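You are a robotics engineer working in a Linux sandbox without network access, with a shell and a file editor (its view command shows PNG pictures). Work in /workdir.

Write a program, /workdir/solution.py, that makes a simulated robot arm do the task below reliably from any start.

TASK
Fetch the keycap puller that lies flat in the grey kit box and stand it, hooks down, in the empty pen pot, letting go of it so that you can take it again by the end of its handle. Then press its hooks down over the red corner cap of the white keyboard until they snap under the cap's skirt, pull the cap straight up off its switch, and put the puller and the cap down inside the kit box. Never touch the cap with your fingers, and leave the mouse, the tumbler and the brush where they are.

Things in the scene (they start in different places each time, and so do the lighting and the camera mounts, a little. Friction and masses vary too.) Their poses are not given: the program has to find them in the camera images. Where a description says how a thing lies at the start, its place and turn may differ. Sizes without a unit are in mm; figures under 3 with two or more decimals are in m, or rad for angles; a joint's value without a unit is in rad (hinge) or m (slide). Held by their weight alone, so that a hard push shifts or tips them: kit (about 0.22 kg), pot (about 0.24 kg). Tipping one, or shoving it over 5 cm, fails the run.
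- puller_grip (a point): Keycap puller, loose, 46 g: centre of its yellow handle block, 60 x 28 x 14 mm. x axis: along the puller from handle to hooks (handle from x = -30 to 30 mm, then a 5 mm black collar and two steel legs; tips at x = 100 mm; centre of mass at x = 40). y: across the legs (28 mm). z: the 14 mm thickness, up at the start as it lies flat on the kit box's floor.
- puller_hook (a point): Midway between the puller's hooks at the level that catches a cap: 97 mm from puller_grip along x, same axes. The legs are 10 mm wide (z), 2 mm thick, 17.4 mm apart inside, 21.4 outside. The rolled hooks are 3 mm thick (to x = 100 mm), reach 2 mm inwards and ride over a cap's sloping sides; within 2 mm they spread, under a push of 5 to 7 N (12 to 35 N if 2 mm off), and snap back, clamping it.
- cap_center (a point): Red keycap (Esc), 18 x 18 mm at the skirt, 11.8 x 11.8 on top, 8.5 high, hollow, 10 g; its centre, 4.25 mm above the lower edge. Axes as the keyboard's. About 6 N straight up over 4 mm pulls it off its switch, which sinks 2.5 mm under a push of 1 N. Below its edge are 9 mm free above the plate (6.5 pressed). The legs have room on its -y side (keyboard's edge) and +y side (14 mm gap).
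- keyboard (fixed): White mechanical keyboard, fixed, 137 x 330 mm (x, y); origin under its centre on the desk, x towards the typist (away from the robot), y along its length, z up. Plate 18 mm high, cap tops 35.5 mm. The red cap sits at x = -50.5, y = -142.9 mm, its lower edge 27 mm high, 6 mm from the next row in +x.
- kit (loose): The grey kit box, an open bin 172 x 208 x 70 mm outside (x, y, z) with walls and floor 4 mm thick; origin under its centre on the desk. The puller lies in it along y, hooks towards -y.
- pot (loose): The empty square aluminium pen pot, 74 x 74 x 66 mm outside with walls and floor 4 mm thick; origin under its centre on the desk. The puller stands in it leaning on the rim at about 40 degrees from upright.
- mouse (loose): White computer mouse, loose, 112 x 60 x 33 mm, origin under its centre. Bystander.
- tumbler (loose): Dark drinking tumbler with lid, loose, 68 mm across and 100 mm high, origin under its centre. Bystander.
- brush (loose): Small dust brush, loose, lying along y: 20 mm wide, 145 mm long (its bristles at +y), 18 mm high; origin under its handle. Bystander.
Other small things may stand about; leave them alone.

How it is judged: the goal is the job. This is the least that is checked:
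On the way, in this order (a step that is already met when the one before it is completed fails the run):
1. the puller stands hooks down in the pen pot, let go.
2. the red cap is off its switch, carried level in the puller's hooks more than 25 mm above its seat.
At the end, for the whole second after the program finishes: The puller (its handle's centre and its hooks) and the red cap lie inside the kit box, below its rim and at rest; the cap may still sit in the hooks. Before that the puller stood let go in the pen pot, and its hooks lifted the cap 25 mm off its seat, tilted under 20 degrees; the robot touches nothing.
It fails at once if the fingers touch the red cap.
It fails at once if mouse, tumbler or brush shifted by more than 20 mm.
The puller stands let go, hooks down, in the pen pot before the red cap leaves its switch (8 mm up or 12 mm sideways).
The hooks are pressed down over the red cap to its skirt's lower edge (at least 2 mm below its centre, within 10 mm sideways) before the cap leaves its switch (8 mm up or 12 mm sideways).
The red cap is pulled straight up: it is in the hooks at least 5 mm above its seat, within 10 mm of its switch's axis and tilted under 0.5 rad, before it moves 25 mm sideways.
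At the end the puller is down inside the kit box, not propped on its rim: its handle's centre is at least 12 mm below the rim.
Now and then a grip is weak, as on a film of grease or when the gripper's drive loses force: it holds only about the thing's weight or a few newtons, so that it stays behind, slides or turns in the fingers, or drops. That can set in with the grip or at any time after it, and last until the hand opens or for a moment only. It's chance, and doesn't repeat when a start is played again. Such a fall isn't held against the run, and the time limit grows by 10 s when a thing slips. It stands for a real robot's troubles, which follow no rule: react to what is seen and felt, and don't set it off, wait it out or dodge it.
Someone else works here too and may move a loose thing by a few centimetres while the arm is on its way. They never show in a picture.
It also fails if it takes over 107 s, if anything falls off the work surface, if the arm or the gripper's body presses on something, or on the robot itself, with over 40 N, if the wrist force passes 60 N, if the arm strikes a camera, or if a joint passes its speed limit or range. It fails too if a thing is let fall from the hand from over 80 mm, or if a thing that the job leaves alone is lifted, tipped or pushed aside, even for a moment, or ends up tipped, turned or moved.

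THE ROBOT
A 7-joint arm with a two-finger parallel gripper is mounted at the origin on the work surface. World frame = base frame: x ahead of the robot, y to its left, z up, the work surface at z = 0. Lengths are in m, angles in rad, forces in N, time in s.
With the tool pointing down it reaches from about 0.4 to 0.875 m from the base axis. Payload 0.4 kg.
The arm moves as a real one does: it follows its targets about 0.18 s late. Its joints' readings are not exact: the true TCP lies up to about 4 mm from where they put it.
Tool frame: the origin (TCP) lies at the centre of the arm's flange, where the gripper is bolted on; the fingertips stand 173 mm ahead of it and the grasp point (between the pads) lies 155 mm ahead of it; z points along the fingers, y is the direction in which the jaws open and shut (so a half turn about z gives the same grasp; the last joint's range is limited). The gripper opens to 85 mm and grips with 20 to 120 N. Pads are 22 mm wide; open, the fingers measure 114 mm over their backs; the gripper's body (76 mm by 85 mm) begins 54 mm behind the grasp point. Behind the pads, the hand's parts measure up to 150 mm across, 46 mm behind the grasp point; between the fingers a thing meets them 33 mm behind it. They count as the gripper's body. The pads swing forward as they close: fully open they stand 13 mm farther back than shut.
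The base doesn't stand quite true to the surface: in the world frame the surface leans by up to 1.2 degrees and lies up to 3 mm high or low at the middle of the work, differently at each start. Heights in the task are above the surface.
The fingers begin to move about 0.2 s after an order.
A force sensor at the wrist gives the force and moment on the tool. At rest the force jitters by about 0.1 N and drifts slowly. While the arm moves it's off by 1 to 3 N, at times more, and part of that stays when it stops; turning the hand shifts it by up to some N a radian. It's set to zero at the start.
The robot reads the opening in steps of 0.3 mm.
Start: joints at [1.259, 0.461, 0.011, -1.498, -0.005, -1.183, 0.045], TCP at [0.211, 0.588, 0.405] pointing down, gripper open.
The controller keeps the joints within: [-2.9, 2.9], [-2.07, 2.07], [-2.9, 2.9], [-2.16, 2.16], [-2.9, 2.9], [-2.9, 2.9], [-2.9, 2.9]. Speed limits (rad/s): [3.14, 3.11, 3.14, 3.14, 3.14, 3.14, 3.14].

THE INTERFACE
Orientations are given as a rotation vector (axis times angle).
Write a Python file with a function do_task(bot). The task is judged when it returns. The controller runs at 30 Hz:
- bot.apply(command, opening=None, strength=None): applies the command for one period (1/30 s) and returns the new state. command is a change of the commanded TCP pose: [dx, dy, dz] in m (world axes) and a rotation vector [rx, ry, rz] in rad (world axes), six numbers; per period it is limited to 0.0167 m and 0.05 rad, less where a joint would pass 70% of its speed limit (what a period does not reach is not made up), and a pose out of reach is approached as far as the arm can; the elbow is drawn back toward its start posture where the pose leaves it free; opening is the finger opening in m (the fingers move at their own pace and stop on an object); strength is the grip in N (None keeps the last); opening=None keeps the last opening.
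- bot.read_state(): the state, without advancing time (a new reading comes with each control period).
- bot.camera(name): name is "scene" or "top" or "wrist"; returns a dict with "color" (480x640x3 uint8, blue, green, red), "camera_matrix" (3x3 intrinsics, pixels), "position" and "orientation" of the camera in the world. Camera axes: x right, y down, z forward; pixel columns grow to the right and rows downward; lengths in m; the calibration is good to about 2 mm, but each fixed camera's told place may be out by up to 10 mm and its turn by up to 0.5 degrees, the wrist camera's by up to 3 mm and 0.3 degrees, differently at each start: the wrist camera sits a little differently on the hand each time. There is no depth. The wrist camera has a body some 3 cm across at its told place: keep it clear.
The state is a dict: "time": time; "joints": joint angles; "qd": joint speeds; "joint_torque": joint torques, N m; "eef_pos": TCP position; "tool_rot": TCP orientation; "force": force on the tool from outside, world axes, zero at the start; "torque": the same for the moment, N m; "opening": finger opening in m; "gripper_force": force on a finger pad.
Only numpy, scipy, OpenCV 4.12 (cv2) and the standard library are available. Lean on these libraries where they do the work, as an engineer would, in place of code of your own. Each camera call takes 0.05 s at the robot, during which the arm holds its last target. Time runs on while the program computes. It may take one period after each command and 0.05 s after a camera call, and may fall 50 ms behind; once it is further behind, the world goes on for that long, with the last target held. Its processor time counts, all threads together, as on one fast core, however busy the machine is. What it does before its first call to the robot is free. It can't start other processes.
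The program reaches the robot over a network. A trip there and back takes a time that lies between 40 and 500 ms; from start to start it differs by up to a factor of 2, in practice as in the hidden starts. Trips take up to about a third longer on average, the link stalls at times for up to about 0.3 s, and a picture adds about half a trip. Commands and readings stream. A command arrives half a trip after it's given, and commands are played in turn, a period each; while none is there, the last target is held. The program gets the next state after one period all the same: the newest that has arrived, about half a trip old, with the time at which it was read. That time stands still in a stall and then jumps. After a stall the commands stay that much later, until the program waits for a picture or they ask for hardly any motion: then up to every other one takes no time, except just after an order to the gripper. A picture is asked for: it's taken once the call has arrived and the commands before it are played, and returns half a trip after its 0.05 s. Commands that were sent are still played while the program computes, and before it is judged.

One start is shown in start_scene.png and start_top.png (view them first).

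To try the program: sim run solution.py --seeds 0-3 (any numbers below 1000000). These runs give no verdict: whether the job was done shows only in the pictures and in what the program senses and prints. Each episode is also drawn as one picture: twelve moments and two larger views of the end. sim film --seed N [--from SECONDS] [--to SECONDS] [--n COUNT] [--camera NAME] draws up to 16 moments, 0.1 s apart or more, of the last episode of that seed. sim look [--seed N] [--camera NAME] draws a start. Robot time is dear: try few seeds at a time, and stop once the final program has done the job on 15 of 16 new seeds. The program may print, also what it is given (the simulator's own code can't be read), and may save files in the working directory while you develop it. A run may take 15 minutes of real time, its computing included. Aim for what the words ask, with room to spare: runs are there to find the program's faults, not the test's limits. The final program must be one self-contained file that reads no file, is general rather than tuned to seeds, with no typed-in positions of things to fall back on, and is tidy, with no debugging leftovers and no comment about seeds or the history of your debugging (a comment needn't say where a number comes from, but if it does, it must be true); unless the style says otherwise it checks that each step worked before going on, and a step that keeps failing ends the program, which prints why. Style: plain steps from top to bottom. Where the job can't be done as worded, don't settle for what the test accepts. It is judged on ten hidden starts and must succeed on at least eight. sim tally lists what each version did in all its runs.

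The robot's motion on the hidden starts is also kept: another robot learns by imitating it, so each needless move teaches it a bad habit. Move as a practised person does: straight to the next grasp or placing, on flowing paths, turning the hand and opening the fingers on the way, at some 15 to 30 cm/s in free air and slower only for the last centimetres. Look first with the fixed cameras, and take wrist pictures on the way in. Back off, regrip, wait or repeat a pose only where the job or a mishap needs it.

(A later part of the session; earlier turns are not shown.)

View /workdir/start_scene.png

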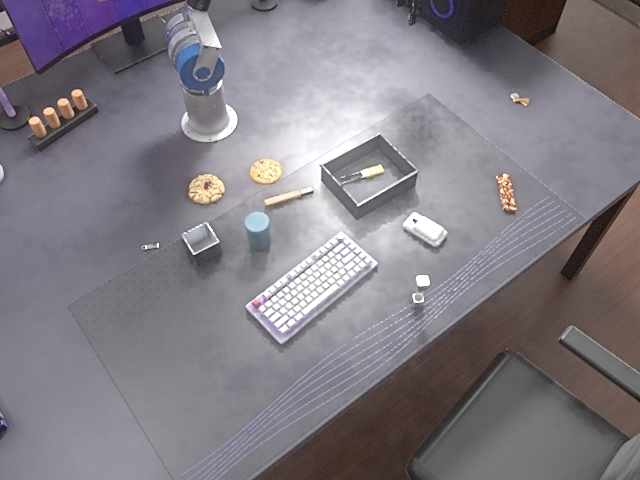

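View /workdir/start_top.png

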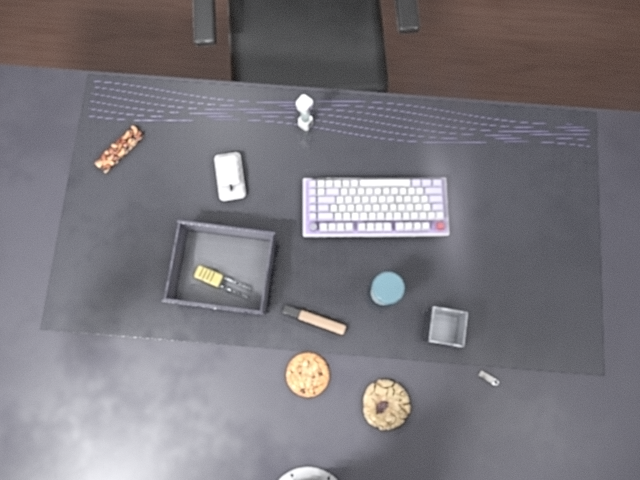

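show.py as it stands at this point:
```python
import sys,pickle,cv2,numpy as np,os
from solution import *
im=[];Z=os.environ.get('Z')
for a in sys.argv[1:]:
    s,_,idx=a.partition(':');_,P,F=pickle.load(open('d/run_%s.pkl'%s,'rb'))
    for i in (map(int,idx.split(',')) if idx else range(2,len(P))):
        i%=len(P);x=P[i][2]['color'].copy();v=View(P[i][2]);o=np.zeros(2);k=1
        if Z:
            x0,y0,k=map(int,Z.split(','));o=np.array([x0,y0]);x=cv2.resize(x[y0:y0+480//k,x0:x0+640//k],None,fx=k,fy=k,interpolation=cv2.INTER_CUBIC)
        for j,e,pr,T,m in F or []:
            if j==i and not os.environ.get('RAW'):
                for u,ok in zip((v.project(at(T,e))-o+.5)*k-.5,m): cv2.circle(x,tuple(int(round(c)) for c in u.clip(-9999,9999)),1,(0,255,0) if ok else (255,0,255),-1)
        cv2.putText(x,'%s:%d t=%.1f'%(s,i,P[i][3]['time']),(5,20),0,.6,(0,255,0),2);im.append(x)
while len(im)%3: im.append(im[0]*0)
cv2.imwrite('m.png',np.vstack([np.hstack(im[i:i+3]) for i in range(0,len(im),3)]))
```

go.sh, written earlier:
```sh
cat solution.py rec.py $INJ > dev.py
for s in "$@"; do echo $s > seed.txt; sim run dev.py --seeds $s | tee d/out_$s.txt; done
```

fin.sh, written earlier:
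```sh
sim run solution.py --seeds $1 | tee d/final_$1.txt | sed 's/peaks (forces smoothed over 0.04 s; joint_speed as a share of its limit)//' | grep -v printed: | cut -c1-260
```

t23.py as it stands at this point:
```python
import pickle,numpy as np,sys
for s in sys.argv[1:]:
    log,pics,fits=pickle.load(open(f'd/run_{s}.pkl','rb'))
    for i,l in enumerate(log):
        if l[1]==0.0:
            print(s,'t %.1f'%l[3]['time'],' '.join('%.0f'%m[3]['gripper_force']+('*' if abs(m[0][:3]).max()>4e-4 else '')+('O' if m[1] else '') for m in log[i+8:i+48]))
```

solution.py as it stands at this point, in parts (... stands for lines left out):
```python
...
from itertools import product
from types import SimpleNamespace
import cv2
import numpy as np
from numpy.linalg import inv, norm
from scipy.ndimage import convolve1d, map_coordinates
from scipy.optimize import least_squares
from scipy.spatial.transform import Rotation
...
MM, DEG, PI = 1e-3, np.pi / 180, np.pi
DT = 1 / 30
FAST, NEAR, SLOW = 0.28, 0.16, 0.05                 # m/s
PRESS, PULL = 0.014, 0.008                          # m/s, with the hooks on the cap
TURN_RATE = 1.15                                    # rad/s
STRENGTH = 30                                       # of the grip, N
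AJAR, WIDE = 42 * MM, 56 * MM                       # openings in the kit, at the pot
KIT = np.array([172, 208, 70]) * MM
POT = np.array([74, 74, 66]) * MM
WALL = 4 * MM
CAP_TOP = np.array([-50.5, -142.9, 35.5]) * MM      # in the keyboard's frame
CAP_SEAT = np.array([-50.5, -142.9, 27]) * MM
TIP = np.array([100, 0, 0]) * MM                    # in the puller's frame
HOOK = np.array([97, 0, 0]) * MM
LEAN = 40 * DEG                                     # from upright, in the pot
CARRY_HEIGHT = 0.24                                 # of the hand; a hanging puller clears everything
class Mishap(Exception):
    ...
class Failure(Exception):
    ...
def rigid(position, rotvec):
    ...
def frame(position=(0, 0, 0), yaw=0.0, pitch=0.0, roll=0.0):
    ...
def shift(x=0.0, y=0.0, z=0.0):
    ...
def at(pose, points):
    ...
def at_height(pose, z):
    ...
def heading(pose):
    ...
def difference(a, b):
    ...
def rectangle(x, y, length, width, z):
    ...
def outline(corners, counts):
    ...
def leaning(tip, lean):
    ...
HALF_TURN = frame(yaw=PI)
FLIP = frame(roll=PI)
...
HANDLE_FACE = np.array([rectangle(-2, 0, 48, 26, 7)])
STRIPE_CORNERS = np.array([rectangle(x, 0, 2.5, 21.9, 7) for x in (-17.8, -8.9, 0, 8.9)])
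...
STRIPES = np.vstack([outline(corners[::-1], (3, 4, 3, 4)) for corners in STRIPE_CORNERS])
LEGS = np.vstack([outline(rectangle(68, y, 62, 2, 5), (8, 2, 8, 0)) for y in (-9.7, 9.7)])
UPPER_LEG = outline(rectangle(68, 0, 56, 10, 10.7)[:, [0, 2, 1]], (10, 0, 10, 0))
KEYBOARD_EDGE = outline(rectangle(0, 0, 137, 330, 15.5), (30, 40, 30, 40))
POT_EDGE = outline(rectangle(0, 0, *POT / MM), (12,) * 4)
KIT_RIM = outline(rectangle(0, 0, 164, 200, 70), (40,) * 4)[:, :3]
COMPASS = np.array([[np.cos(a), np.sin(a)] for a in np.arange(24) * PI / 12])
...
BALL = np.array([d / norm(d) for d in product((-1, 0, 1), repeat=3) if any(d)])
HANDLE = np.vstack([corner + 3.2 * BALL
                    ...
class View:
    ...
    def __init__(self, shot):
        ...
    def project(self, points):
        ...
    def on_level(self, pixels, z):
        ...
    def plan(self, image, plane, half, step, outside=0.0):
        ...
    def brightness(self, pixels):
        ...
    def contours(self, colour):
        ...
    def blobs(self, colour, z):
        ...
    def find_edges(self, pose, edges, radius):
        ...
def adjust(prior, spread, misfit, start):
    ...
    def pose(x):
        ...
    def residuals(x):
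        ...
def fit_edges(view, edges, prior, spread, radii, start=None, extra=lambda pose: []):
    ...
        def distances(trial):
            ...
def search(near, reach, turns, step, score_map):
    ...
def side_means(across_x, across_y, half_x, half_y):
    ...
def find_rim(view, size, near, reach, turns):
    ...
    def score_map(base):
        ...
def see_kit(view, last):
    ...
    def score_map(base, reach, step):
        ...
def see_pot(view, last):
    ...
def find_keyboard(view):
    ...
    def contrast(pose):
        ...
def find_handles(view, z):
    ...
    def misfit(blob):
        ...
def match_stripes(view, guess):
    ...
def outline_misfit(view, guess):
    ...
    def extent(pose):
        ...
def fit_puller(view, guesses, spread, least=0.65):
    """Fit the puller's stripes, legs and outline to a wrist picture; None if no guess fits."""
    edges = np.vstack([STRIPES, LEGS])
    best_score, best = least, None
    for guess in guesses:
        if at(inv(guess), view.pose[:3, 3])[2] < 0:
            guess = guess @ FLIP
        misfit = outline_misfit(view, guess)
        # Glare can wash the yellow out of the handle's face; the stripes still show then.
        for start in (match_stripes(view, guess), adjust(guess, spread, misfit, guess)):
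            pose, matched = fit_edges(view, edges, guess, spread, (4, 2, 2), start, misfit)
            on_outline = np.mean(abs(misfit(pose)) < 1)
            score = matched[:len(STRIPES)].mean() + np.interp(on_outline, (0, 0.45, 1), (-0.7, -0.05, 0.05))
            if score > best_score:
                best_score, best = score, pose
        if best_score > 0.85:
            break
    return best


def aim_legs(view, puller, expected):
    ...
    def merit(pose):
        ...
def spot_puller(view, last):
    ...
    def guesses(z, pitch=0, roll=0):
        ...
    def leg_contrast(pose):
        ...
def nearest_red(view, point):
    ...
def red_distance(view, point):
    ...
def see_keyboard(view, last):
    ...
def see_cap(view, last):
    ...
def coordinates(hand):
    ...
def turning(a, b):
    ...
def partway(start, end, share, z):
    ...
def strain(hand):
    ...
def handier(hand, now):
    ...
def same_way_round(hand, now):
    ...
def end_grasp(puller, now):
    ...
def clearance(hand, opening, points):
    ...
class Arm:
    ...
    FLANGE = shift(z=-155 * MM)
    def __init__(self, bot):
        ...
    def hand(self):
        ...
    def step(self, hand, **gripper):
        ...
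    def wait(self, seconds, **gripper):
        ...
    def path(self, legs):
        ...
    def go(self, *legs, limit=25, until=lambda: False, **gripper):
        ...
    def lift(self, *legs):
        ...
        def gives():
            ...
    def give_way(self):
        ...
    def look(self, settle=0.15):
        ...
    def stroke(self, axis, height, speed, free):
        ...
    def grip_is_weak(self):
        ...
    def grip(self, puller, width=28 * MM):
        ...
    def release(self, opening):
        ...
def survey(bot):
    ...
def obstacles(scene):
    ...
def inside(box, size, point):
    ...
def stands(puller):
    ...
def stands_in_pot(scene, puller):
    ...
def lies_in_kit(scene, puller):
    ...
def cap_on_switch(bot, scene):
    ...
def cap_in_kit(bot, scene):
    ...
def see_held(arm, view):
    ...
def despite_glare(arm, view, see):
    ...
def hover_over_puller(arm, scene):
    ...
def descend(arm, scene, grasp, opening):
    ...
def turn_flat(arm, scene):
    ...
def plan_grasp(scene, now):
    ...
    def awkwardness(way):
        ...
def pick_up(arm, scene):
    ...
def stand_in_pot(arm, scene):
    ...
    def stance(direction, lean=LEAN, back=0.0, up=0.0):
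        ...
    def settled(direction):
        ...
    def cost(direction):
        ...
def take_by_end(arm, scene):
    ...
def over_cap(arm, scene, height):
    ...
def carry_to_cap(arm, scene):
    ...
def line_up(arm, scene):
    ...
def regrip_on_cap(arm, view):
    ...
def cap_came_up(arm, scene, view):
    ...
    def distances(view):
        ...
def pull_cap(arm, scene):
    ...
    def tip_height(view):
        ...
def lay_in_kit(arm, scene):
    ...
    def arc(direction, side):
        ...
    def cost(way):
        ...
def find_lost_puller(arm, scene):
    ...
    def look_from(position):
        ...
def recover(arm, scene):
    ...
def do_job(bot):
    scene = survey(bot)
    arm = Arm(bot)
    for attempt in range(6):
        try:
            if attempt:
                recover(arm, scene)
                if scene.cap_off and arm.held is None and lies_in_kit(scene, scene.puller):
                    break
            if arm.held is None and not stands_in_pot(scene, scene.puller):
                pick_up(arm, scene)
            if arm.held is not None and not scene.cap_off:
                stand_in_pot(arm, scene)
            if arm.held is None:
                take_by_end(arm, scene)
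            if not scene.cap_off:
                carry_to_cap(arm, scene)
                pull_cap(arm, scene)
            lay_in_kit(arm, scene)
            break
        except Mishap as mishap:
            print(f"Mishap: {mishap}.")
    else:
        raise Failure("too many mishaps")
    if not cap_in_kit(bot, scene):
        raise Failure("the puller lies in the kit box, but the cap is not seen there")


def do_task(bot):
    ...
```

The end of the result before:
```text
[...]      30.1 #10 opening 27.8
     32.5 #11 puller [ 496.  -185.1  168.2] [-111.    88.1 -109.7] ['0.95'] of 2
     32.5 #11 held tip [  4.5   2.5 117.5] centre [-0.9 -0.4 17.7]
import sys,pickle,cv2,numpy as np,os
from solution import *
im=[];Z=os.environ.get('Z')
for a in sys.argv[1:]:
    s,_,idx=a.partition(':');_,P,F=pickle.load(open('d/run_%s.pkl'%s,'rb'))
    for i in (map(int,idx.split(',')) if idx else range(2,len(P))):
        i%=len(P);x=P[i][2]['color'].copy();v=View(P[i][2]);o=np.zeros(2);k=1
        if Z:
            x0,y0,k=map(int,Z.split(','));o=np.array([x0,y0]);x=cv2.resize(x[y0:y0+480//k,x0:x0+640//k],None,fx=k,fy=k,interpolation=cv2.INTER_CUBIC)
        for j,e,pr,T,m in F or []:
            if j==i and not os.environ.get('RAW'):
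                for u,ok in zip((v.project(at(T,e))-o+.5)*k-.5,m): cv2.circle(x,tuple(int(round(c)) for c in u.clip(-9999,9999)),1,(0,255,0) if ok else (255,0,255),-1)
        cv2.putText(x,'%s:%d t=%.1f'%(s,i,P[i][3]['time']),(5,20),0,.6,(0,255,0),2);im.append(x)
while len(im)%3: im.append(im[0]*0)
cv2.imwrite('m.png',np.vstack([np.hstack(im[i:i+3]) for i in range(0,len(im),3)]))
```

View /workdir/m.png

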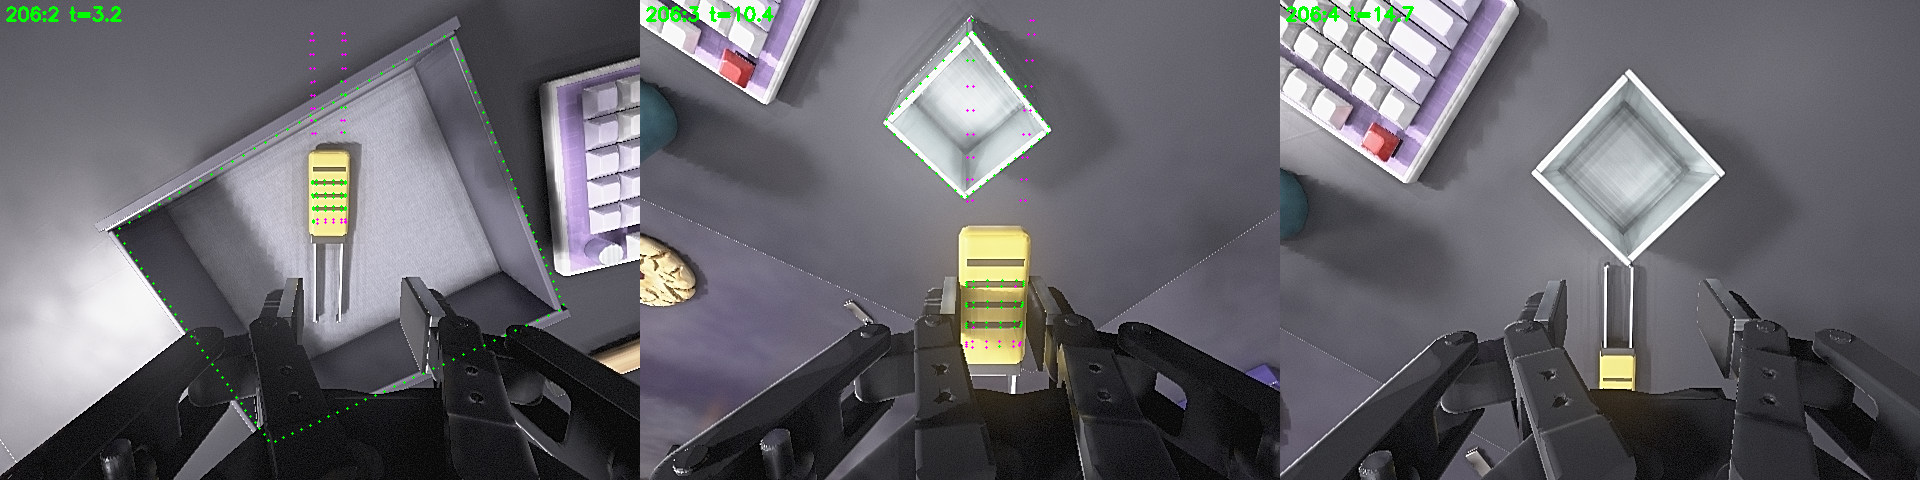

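```bash
cd /workdir && cat > t24.py <<'E'
import pickle,numpy as np,glob
from solution import *
np.set_printoptions(suppress=True,precision=2)
E=np.vstack([STRIPES,LEGS])
for f in sorted(glob.glob('d/run_*.pkl')):
    try: log,pics,fits=pickle.load(open(f,'rb'))
    except Exception: continue
    fs=[x for x in fits or [] if len(x[1])==len(E)]
    if not fs: continue
    print(f[6:-4],'worst/legs:',' '.join('%d:%.2f/%.1f'%(x[0],x[4][:56].reshape(4,-1).mean(1).min(),x[4][56:].mean()) for x in fs))
    x=fs[0]; v=View(pics[x[0]][2]); out=[]
    for end in (np.eye(4),HALF_TURN):
        g=shift(z=-7*MM)@find_handles(v,0.018)[0]@end; mf=outline_misfit(v,g); sp=(6,6,8,1,1.5,10)
        for st in (match_stripes(v,g),adjust(g,sp,mf,g)):
            p,m=fit_edges(v,E,g,sp,(4,2,2),st,mf)
            out.append('%.2f w%.2f l%.1f o%.1f'%(m[:56].mean(),m[:56].reshape(4,-1).mean(1).min(),m[56:].mean(),np.mean(abs(mf(p))<1)))
    print('      ',' | '.join(out))
E
python3 t24.py
```

```text
0 worst/legs: 2:1.00/0.9 3:0.86/0.8 4:1.00/0.7 12:1.00/1.0 14:1.00/1.0 15:1.00/0.6 16:0.79/0.2
       1.00 w1.00 l0.9 o1.0 | 1.00 w1.00 l0.9 o1.0 | 1.00 w1.00 l0.2 o0.2 | 0.75 w0.00 l0.1 o0.8
1 worst/legs: 2:0.00/0.1 2:1.00/1.0 3:1.00/0.1 4:0.79/0.0 5:1.00/0.2 6:1.00/0.8 7:0.86/0.3 8:0.93/0.3 9:1.00/0.4 10:1.00/0.3 11:0.00/0.3 11:0.00/0.4 11:0.43/0.2 11:0.00/0.4 11:0.07/0.5 11:0.00/0.4 11:0.07/0.5 11:0.14/0.1 11:0.07/0.5 11:0.00/0.0 12:1.00/0.8
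       1.00 w1.00 l0.1 o0.2 | 0.77 w0.21 l0.1 o0.7 | 1.00 w1.00 l0.9 o0.8 | 1.00 w1.00 l0.9 o0.8
10 worst/legs: 2:1.00/0.6 3:0.93/0.2 4:0.71/0.4 5:0.93/0.6 6:0.79/0.4 7:0.93/0.6 8:0.79/0.6 9:1.00/0.9
       1.00 w1.00 l0.6 o1.0 | 1.00 w1.00 l0.6 o1.0 | 1.00 w1.00 l0.1 o0.2 | 0.68 w0.00 l0.1 o0.8
105 worst/legs: 2:1.00/1.0 3:0.93/0.8 4:1.00/0.4 5:0.93/0.7 6:0.79/0.4 7:0.79/0.5 8:0.79/0.7 9:1.00/0.8
       1.00 w1.00 l1.0 o1.0 | 1.00 w1.00 l1.0 o1.0 | 1.00 w1.00 l0.2 o0.2 | 0.75 w0.00 l0.1 o1.0
11 worst/legs: 2:1.00/1.0 3:0.86/0.1 4:1.00/0.8 5:1.00/0.7 6:0.93/0.5 7:1.00/0.6 8:1.00/0.5 9:1.00/0.8
       1.00 w1.00 l0.1 o0.2 | 0.71 w0.00 l0.1 o1.0 | 1.00 w1.00 l1.0 o1.0 | 1.00 w1.00 l0.8 o1.0
12 worst/legs: 2:1.00/1.0 3:1.00/0.1 4:1.00/0.7 5:1.00/0.8 6:0.93/0.5 7:0.93/0.6 8:1.00/0.6 9:1.00/0.8
       1.00 w1.00 l0.1 o0.2 | 0.70 w0.00 l0.2 o0.8 | 1.00 w1.00 l1.0 o0.9 | 1.00 w1.00 l0.8 o0.9
13 worst/legs: 2:1.00/1.0 3:1.00/0.1 4:1.00/0.7 5:1.00/0.5 6:1.00/0.5 7:1.00/0.5 8:1.00/0.5 9:0.79/0.4 10:1.00/0.9
       1.00 w1.00 l0.1 o0.2 | 0.75 w0.00 l0.1 o1.0 | 1.00 w1.00 l1.0 o0.9 | 1.00 w1.00 l1.0 o0.9
14 worst/legs: 2:1.00/1.0 3:1.00/1.0 4:0.93/0.4 5:0.79/0.8 6:0.93/0.6 7:0.86/0.6 8:0.93/0.5 9:1.00/0.7
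       1.00 w1.00 l0.2 o0.2 | 0.75 w0.00 l0.1 o1.0 | 1.00 w1.00 l1.0 o1.0 | 1.00 w1.00 l1.0 o1.0
15 worst/legs: 3:1.00/0.9 4:0.86/0.1 5:1.00/0.6 6:1.00/0.6 7:1.00/0.5 8:0.93/0.5 9:0.86/0.4 10:1.00/0.9
       1.00 w1.00 l0.9 o0.9 | 1.00 w1.00 l0.9 o0.9 | 1.00 w1.00 l0.1 o0.2 | 0.79 w0.21 l0.1 o1.0
16 worst/legs: 2:1.00/1.0 3:0.93/0.1 4:1.00/0.6 5:1.00/0.6 6:1.00/0.4 7:1.00/0.6 8:0.57/0.7 9:1.00/0.9
       1.00 w1.00 l1.0 o0.8 | 1.00 w1.00 l1.0 o0.8 | 1.00 w1.00 l0.1 o0.1 | 0.75 w0.00 l0.1 o1.0
17 worst/legs: 2:1.00/0.9 3:1.00/0.9 4:0.79/0.6 5:0.79/0.7 6:0.79/0.4 7:0.79/0.4 8:0.93/0.5 9:1.00/0.9
       1.00 w1.00 l0.1 o0.2 | 0.75 w0.00 l0.1 o0.9 | 1.00 w1.00 l0.9 o1.0 | 1.00 w1.00 l0.9 o1.0
2 worst/legs: 2:1.00/1.0 5:1.00/0.9 7:1.00/0.9 8:1.00/0.8 9:0.79/0.4 10:0.79/0.8 11:0.93/0.5 12:0.93/0.7 13:0.93/0.4 14:1.00/0.9
       1.00 w1.00 l1.0 o1.0 | 1.00 w1.00 l1.0 o1.0 | 0.89 w0.71 l0.1 o0.2 | 0.75 w0.00 l0.1 o1.0
206 worst/legs: 2:0.21/0.2 3:0.07/0.2 6:1.00/1.0 8:1.00/1.0 9:0.86/0.8 10:1.00/0.5 11:0.86/0.7 12:0.86/0.4 13:0.79/0.6 15:0.93/0.8
       0.98 w0.93 l0.1 o0.2 | 0.80 w0.21 l0.2 o1.0 | 0.98 w0.93 l1.0 o0.9 | 0.98 w0.93 l1.0 o0.9
3 worst/legs: 2:0.00/0.1 2:1.00/0.1 2:1.00/0.8 3:0.86/0.2 4:0.86/0.5 5:1.00/0.5 6:0.14/0.2 6:1.00/0.6 7:0.29/0.6 7:1.00/0.6 8:0.79/0.5 9:0.00/0.2 9:1.00/0.1 9:1.00/1.0
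       1.00 w1.00 l0.2 o0.2 | 0.57 w0.00 l0.1 o0.8 | 1.00 w1.00 l0.8 o0.9 | 1.00 w1.00 l0.8 o0.9
4 worst/legs: 2:1.00/1.0 3:0.79/0.8 4:1.00/0.6 5:1.00/0.8 6:0.79/0.4 7:0.79/0.6 8:0.93/0.6 9:1.00/0.9
       1.00 w1.00 l1.0 o1.0 | 1.00 w1.00 l1.0 o1.0 | 1.00 w1.00 l0.1 o0.2 | 0.70 w0.00 l0.1 o0.9
5 worst/legs: 2:1.00/0.9 3:1.00/0.8 4:1.00/0.6 5:0.71/0.7 6:0.71/0.4 7:0.79/0.6 8:1.00/0.4 9:0.86/0.8
       1.00 w1.00 l0.9 o1.0 | 1.00 w1.00 l0.9 o1.0 | 0.96 w0.86 l0.2 o0.2 | 0.75 w0.00 l0.2 o0.9
6 worst/legs: 2:1.00/1.0 3:1.00/0.1 4:1.00/0.7 5:0.93/0.3 6:0.93/0.5 7:0.93/0.3 8:1.00/0.5 10:1.00/1.0 11:0.93/0.6 12:1.00/1.0
       1.00 w1.00 l1.0 o0.9 | 1.00 w1.00 l1.0 o0.9 | 1.00 w1.00 l0.1 o0.2 | 0.75 w0.00 l0.1 o0.8
7 worst/legs: 2:1.00/1.0 3:1.00/0.9 4:0.93/0.6 5:0.79/0.6 6:0.79/0.3 7:0.86/0.3 8:0.86/0.2 9:0.79/0.4 10:0.79/0.4 11:1.00/0.2 12:1.00/0.6
       1.00 w1.00 l1.0 o1.0 | 1.00 w1.00 l0.9 o1.0 | 1.00 w1.00 l0.3 o0.2 | 0.70 w0.00 l0.1 o1.0
8 worst/legs: 2:0.93/0.7 3:0.93/0.2 4:1.00/0.5 5:0.93/0.6 6:0.86/0.5 7:0.86/0.6 8:0.86/0.5 9:1.00/0.9
       0.89 w0.71 l0.1 o0.2 | 0.71 w0.00 l0.1 o0.9 | 0.98 w0.93 l0.7 o1.0 | 0.98 w0.93 l0.8 o1.0
9 worst/legs: 2:1.00/0.7
       1.00 w1.00 l0.0 o0.1 | 0.75 w0.00 l0.0 o1.0 | 1.00 w1.00 l0.7 o1.0 | 1.00 w1.00 l0.7 o1.0
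r0 worst/legs: 2:1.00/1.0 3:0.79/0.8
       1.00 w1.00 l1.0 o1.0 | 1.00 w1.00 l1.0 o1.0 | 1.00 w1.00 l0.2 o0.2 | 0.75 w0.00 l0.2 o0.9
r1 worst/legs: 2:0.00/0.1 2:1.00/1.0
       1.00 w1.00 l0.2 o0.2 | 0.70 w0.00 l0.1 o0.8 | 1.00 w1.00 l0.9 o0.7 | 1.00 w1.00 l0.9 o0.7
```

```bash
cd /workdir && cp solution.py d/v20.py && python3 - <<'E'
s=open('solution.py').read()
a='''            score = matched[:len(STRIPES)].mean() + np.interp(on_outline, (0, 0.45, 1), (-0.7, -0.05, 0.05))
            if score > best_score:
                best_score, best = score, pose
        if best_score > 0.85:
'''
b='''            stripes = matched[:len(STRIPES)].reshape(4, -1).mean(1)
            # With its ends swapped the model misses either one stripe or the outline.
            score = (stripes.mean() + np.interp(stripes.min(), (0.3, 0.55), (-0.3, 0))
                     + np.interp(on_outline, (0, 0.45, 1), (-0.7, -0.05, 0.05)))
            if score > best_score:
                best_score, best = score, pose
        if best_score > least + 0.2:
'''
if a in s: open('solution.py','w').write(s.replace(a,b))
print(b in open('solution.py').read())
E
cat > t25.py <<'E'
import pickle,numpy as np,glob,time
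from solution import *
from types import SimpleNamespace as N
E=np.vstack([STRIPES,LEGS]);rng=np.random.default_rng(0)
def d(p,q): return '--' if p is None else '%.0f'%(norm(at(p,TIP)-at(q,TIP))*1e3)
for s in '0 2 4 5 6 7 8 10 11 12 13 14 15 16 17 105 206'.split():
    log,pics,fits=pickle.load(open(f'd/run_{s}.pkl','rb'));out=[]
    for x in [x for x in fits if len(x[1])==len(E)]:
        v=View(pics[x[0]][2]);st=pics[x[0]][3];t=time.process_time()
        if st['opening']<0.033:
            v.hand=rigid(st['eef_pos'],st['tool_rot'])@shift(z=.155)
            a=N(held=inv(v.hand)@x[2]); r=see_held(a,v); out.append('H'+d(None if r is None else v.hand@a.held,x[3]))
        elif x[3][2,0]<-.5: out.append('P'+d(fit_puller(v,[x[2]],(8,8,8,8,5,8),least=.78),x[3]))
        else: out.append('S'+d(spot_puller(v,frame((*x[3][:2,3],.011))),x[3])+'(%.2fs)'%(time.process_time()-t))
    print(s,*out)
E
python3 t25.py
```

```text
True
0 S0(0.10s) H0 P0 S0(0.10s) S0(0.10s) H0 P0
2 S0(0.10s) S0(0.09s) S0(0.10s) H0 P0 H0 H0 H0 H0 S1(0.09s)
4 S0(0.10s) H0 P0 H0 H0 H0 H2 S0(0.10s)
5 S0(0.10s) H0 P0 H0 H2 H0 H0 S8(0.09s)
6 S0(0.09s) H0 P0 H0 H2 H0 S1(0.11s) S0(0.09s) H0 S0(0.09s)
7 S0(0.09s) H0 P0 H0 H1 H0 H2 H1 H0 H0 S0(0.09s)
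8 S0(0.10s) H0 P0 H0 H0 H0 H2 S0(0.09s)
10 S0(0.10s) H0 P0 H0 H0 H0 H2 S0(0.09s)
11 S0(0.10s) H0 P0 H0 H1 H0 H0 S0(0.09s)
12 S0(0.09s) H0 P0 H0 H1 H0 H1 S0(0.09s)
13 S0(0.09s) H0 P0 H0 H0 H0 H0 H3 S0(0.10s)
14 S0(0.08s) H0 P0 H0 H0 H0 H0 S0(0.09s)
15 S0(0.09s) H0 P0 H0 H0 H0 H2 S2(0.10s)
16 S0(0.10s) H0 P0 H0 H1 H0 H2 S0(0.11s)
17 S0(0.09s) H0 P0 H0 H1 H0 H2 S0(0.10s)
105 S0(0.09s) H0 P0 H0 H0 H0 H2 S0(0.11s)
206 S200(0.10s) H-- S2(0.10s) S0(0.09s) H0 P0 H0 H1 H0 S0(0.09s)
```

```bash
cd /workdir && cat > t26.py <<'E'
import pickle,numpy as np
from solution import *
for s in ('206','105','8'):
    log,pics,fits=pickle.load(open(f'd/run_{s}.pkl','rb'))
    for x in [x for x in fits if len(x[1])==len(POT_EDGE)]:
        shot=pics[x[0]][2]; top=int(View(shot).project(at(x[3],POT_EDGE[:,:3]))[:,1].min()); out=[]
        for cut in (0,20,40,60):
            k=top+cut; K=np.array(shot['camera_matrix']).copy(); K[1,2]-=k
            v=View(dict(shot,color=shot['color'][k:].copy(),camera_matrix=K))
            try: out.append('%.1f'%(norm((see_pot(v,shift(-.03,-.02)@x[3])-x[3])[:3,3])*1e3))
            except Mishap: out.append('--')
        print(s,'top row',top,out)
E
python3 t26.py; md5sum solution.py
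```

```text
206 top row 33 ['0.0', '0.1', '0.3', '0.2']
206 top row 37 ['0.1', '0.5', '0.3', '0.9']
105 top row 15 ['0.1', '0.1', '0.3', '0.1']
8 top row 69 ['0.1', '0.2', '0.3', '115.8']
942702fb1851b958c2c4cf144ee12d22  solution.py
```

```bash
cd /workdir && bash fin.sh 300-303; sim tally | tail -1
```

```text
seed 300: ran (45.24 s, 6.48 s of it while the program computed)
  : {'wrist_N': 2.79, 'joint_speed': 0.45}; upsets: ['pot was moved 15 mm at 10.2 s']
    The grip is weak: gripping again.
    The grip is weak: gripping again.
    Mishap: the puller is not seen in the fingers.
    Mishap: the puller is not seen in the fingers.
    Mishap: the puller is not seen in the fingers.
    Mishap: the puller is not seen in the fingers.
    Mishap: the puller is not seen in the fingers.
    Mishap: the puller is not seen in the fingers.
    Giving up: too many mishaps.
seed 301: ran (22.57 s, 0.6 s of it while the program computed)
  : {'wrist_N': 5.68, 'joint_speed': 0.42}; upsets: ['pot was moved 23 mm at 8.3 s']
    Giving up: the red cap is not seen on the keyboard.
seed 302: ran (35.25 s, 0.85 s of it while the program computed)
  : {'wrist_N': 6.84, 'joint_speed': 0.57}; upsets: ['pot was moved 35 mm at 8.3 s']
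    Done: the puller and the red cap lie in the kit box.
seed 303: ran (35.72 s, 0.83 s of it while the program computed)
  : {'wrist_N': 5.46, 'joint_speed': 0.43}
    The grip is weak: gripping again.
    Done: the puller and the red cap lie in the kit box.
seed 300 drawn, picture: /workdir/pics/film_74_300.png
seed 301 drawn, picture: /workdir/pics/film_74_301.png
seed 302 drawn, picture: /workdir/pics/film_74_302.png
seed 303 drawn, picture: /workdir/pics/film_74_303.png
4 run
version 22, solution.py as it stands: 4 runs, on seeds 300-303; peak wrist force 7 N, highest fall 9 mm, largest shift of a thing to be left alone 0 mm
```

```bash
cd /workdir && sim film --seed 300 --from 3 --to 15 --n 16 --camera wrist; sim film --seed 301 --from 14 --to 22.5 --n 16 --camera wrist; cp $(ls -t pics/part_*_300.png | head -1) a.png; cp $(ls -t pics/part_*_301.png | head -1) b.png
```

View /workdir/a.png

View /workdir/b.png

View /workdir/pics/film_74_300.png

View /workdir/pics/film_74_301.png

```text
picture: /workdir/pics/part_8_300.png
picture: /workdir/pics/part_9_301.png
```

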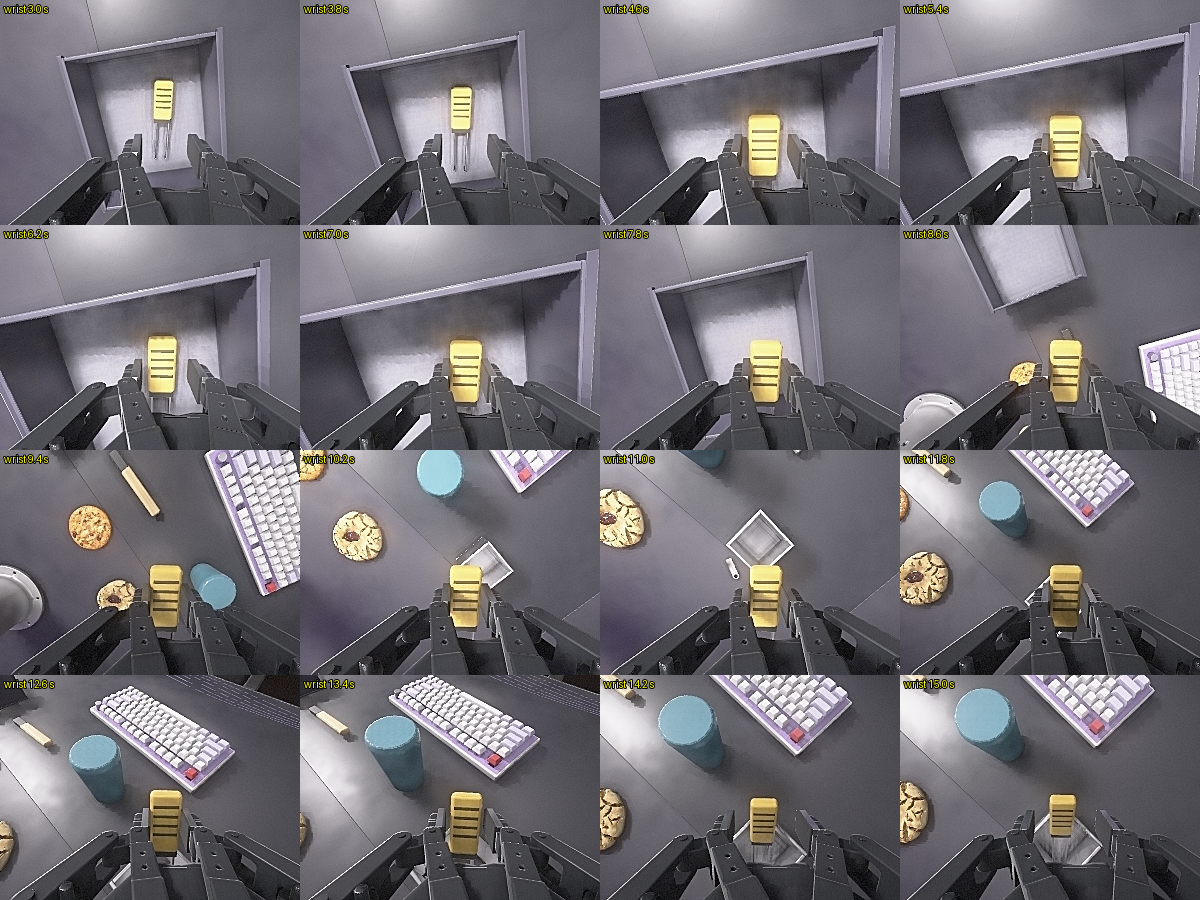

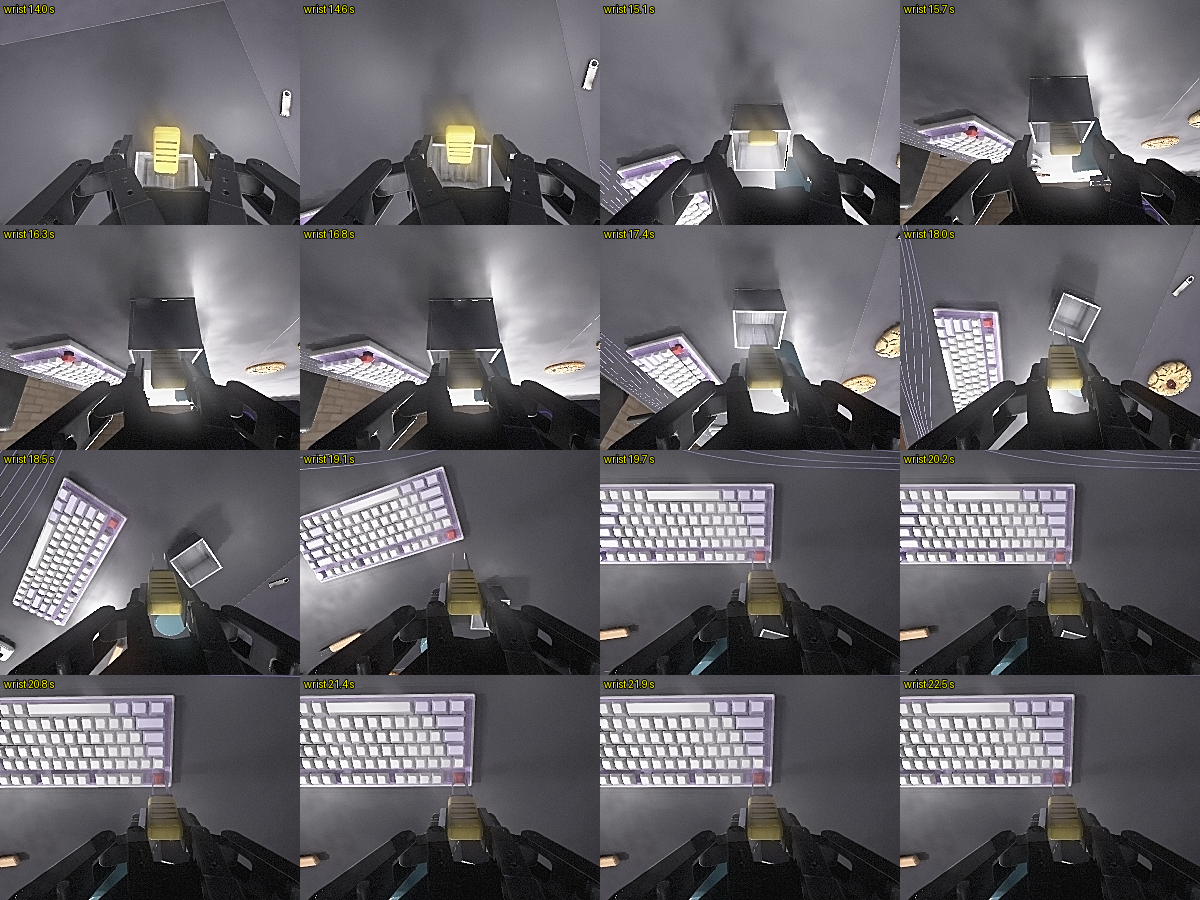

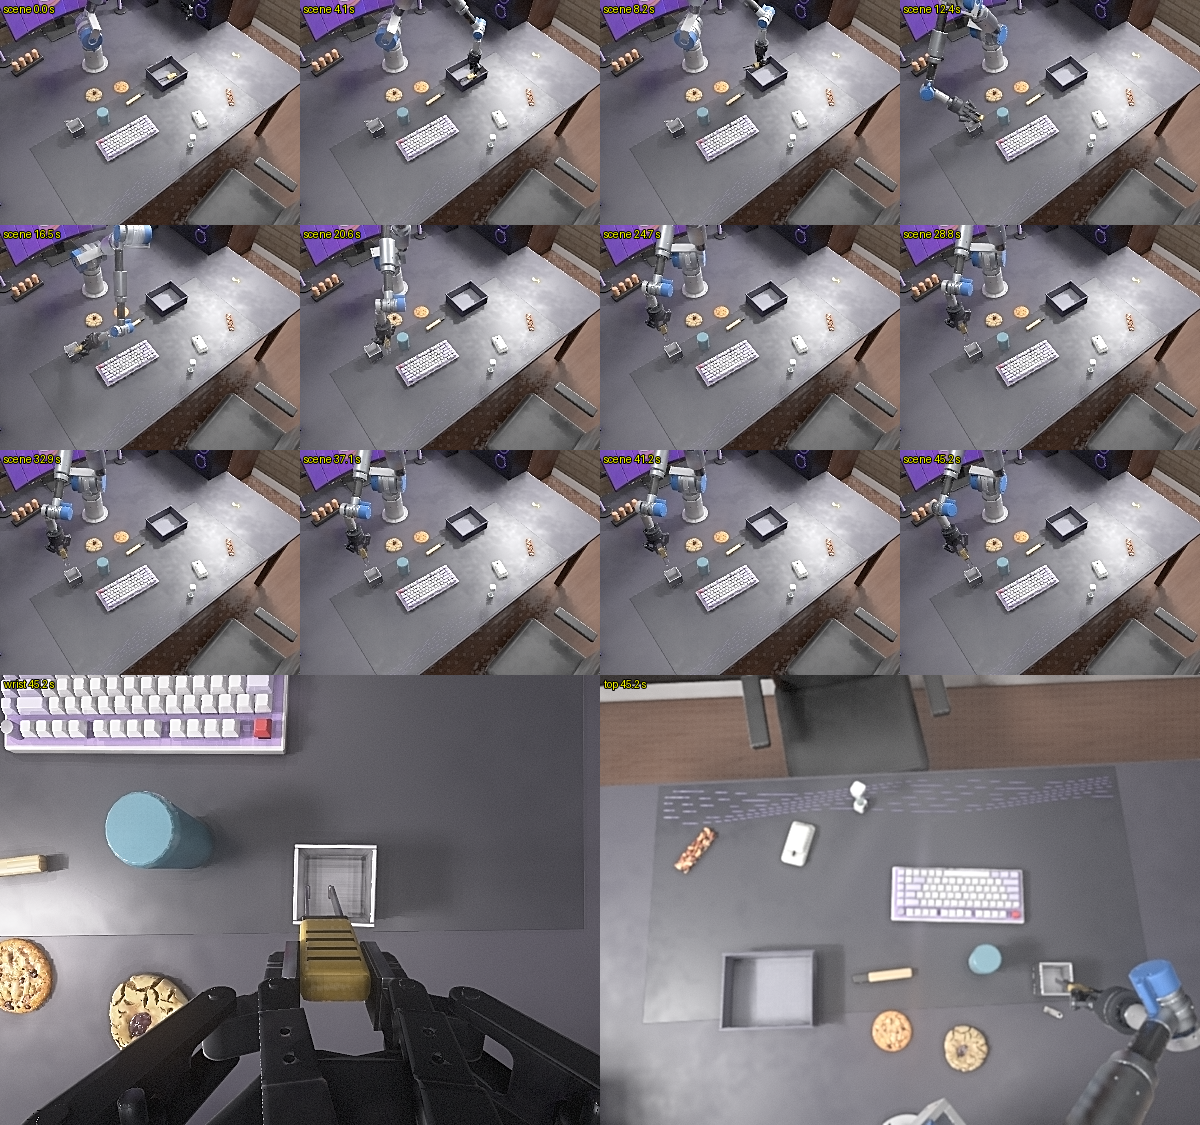

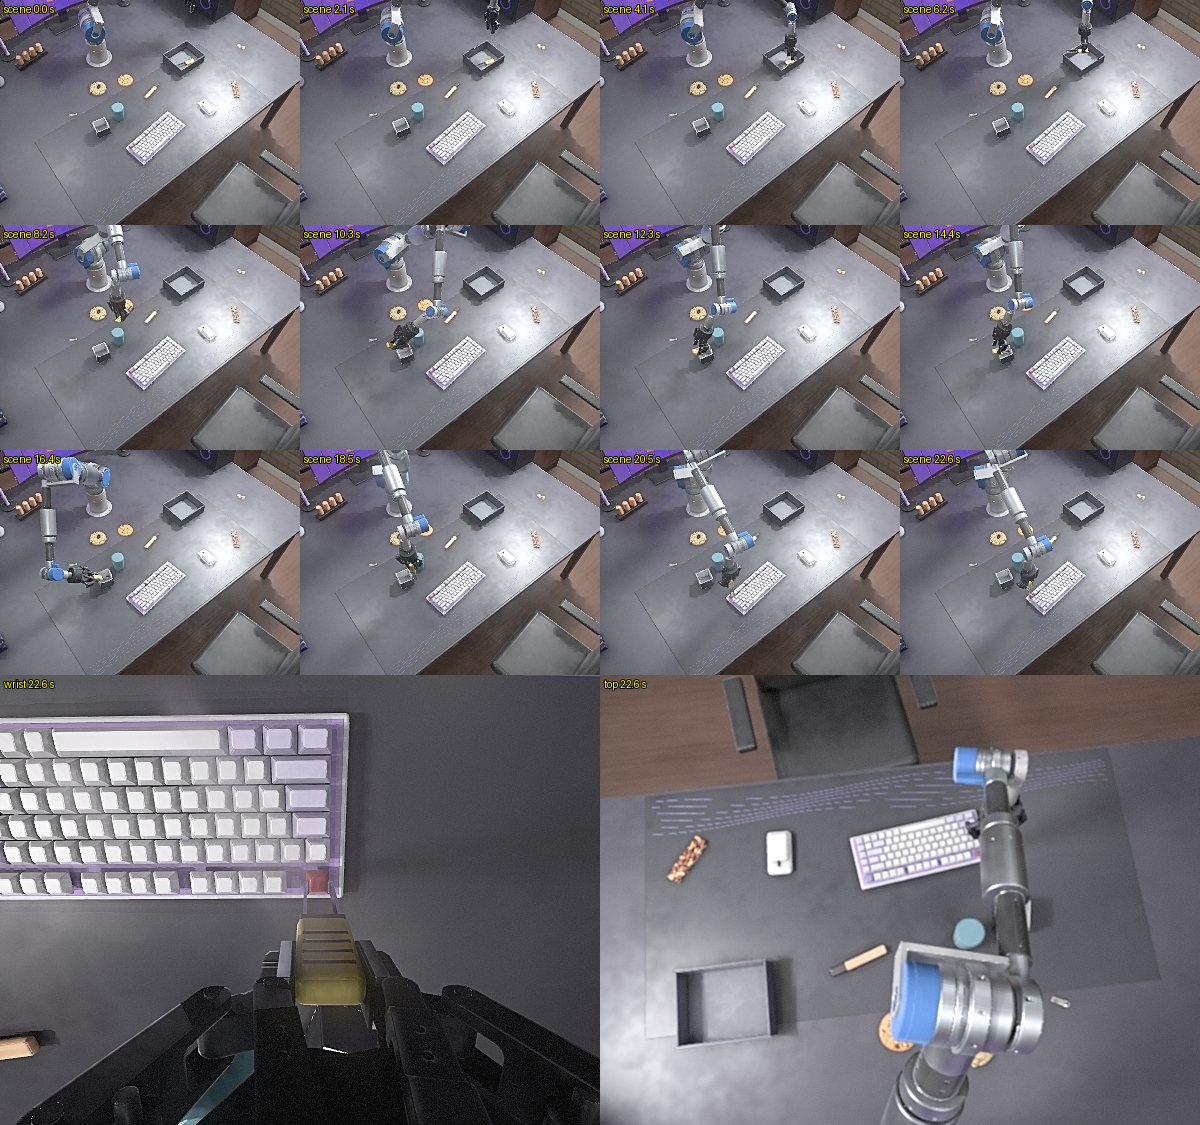

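```bash
cd /workdir && sed -i 's/for attempt in range(6)/for attempt in range(6)/' solution.py && cat > stop.py <<'E'
def recover(arm,scene): raise Failure('dev stop')
E
INJ=stop.py bash go.sh 300 301 | cut -c1-150; RAW=1 Z=220,170,3 python3 show.py 300:3,4,5 301:-4,-2,-1
```

View /workdir/m.png

```text
seed 300: ran (19.98 s, 1.07 s of it while the program computed)
  peaks (forces smoothed over 0.04 s; joint_speed as a share of its limit): {'wrist_N': 1.84, 'joint_speed': 0.44}; upsets: ['pot was moved 15 mm at 8
  printed:
      3.1 #2 puller [405.7 332.   12.6] [-101.5    1.8   -0.1] ['1.00'] of 4
      3.1 #2 box 0.36 [385.4 304.7   1.6] [-2.  0.  0.] moved [ 8. -0.]
      3.2 #2 box 0.34 [384.4 304.7   1.6] [-1.  0.  0.] moved [-1.  0.]
      4.5 #2 grip [405.3 335.7  26.2] [ 78.5  -1.8 176.1]
      5.1 #2 opening 27.0
      9.1 #3 box 0.79 [ 372.8 -369.4    0. ] [-3.  0.  0.] moved [ -9. -10.]
      9.1 #3 pot [ 371.4 -370.8   -2.9] [-3.3 -0.  -0. ] m 0.83
      9.2 #3 puller [ 345.  -387.8  176.5] [-138.5   -0.3   -3.8] ['0.96'] of 2
      9.2 #3 held tip [-103.8   -0.6   13.5] centre [-3.8  0.  14.4]
     13.0 #4 puller [ 398.  -347.    78.1] [-138.    45.8    0.9] ['1.00'] of 2
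     14.9 #4 grip [ 406.8 -339.    90.3] [ 40.7  48.2 179.1]
     15.6 #4 opening 27.3
     18.6 #5 puller None [] of 20
     18.6 #5 held tip [  8.2  -0.  116.7] centre [ 1.2  0.  17. ]
    Mishap: the puller is not seen in the fingers.
    Giving up: dev stop.
    qmin [-1.2   0.05 -0.64 -2.07 -0.5  -1.2  -2.49] qmax [ 1.26  0.85  0.09 -1.5   0.98 -0.53  0.05]
seed 300 drawn, picture: /workdir/pics/film_75_300.png
seed 301: ran (22.6 s, 0.59 s of it while the program computed)
  peaks (forces smoothed over 0.04 s; joint_speed as a share of its limit): {'wrist_N': 5.95, 'joint_speed': 0.42}; upsets: ['pot was moved 23 mm at 8
  printed:
      0.5 #1 kbd [721.4 -75.1   0. ] [7.1 0.  0. ] m 1.00
      0.5 #1 box 0.63 [393.9 421.2   0. ] [0. 0. 0.] moved [-34. -20.]
      0.7 #1 box 0.92 [ 500.4 -281.     0. ] [-9.  0.  0.] moved [-221. -206.]
      3.0 #3 puller [413.8 438.9  12.3] [-104.4    0.6   -0.2] ['1.00'] of 4
      3.0 #3 box 0.37 [381.9 413.2   1.3] [0. 0. 0.] moved [-12.  -8.]
      3.0 #3 box 0.38 [381.9 412.2   1.3] [0.5 0.  0. ] moved [ 0. -1.]
      4.4 #3 grip [412.5 443.2  26.7] [ 75.6  -0.6 172.2]
      4.9 #3 opening 27.6
      8.9 #4 box 0.99 [ 513.  -279.6    0. ] [-12.   0.   0.] moved [13.  1.]
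      8.9 #4 pot [ 514.  -278.5   -4.5] [-11.4   0.    0. ] m 1.00
      8.9 #4 puller [ 507.5 -235.1  176.2] [81.6 -1.2 -8.5] ['0.91'] of 2
      8.9 #4 held tip [-102.2   -1.6   13.4] centre [-2.2 -2.  15.2]
     12.7 #5 puller None [] of 2
     13.8 #6 puller [ 507.  -315.9   79.2] [79.5 47.3  1.3] ['1.00'] of 2
     15.8 #6 grip [ 504.9 -327.3   91.6] [-102.4   46.7  178.7]
     16.4 #6 opening 27.6
     19.8 #7 puller [ 689.4 -222.7  169.4] [-33.   88.3 -40.4] ['0.95'] of 2
     19.9 #7 held tip [ 11.4   0.3 116.1] centre [ 2.4 -1.2 16.5]
     19.9 #7 red 13.6
     19.9 #7 kbd [710.8 -82.1  -4.2] [ 7.2 -0.4  0.2] m 0.81
     19.9 #7 red 1.5
     21.2 #8 puller [ 677.4 -230.5  134.6] [34.7 89.7 27.3] ['0.96'] of 2
     21.2 #8 held tip [ 11.3   0.3 116. ] centre [ 2.4 -1.2 16.4]
     21.2 #8 red inf
    Giving up: the red cap is not seen on the keyboard.
    qmin [-1.01  0.3  -0.78 -1.86 -0.47 -1.44 -0.8 ] qmax [ 1.26  1.02  0.39 -1.26  0.45 -0.57  2.02]
seed 301 drawn, picture: /workdir/pics/film_76_301.png
```

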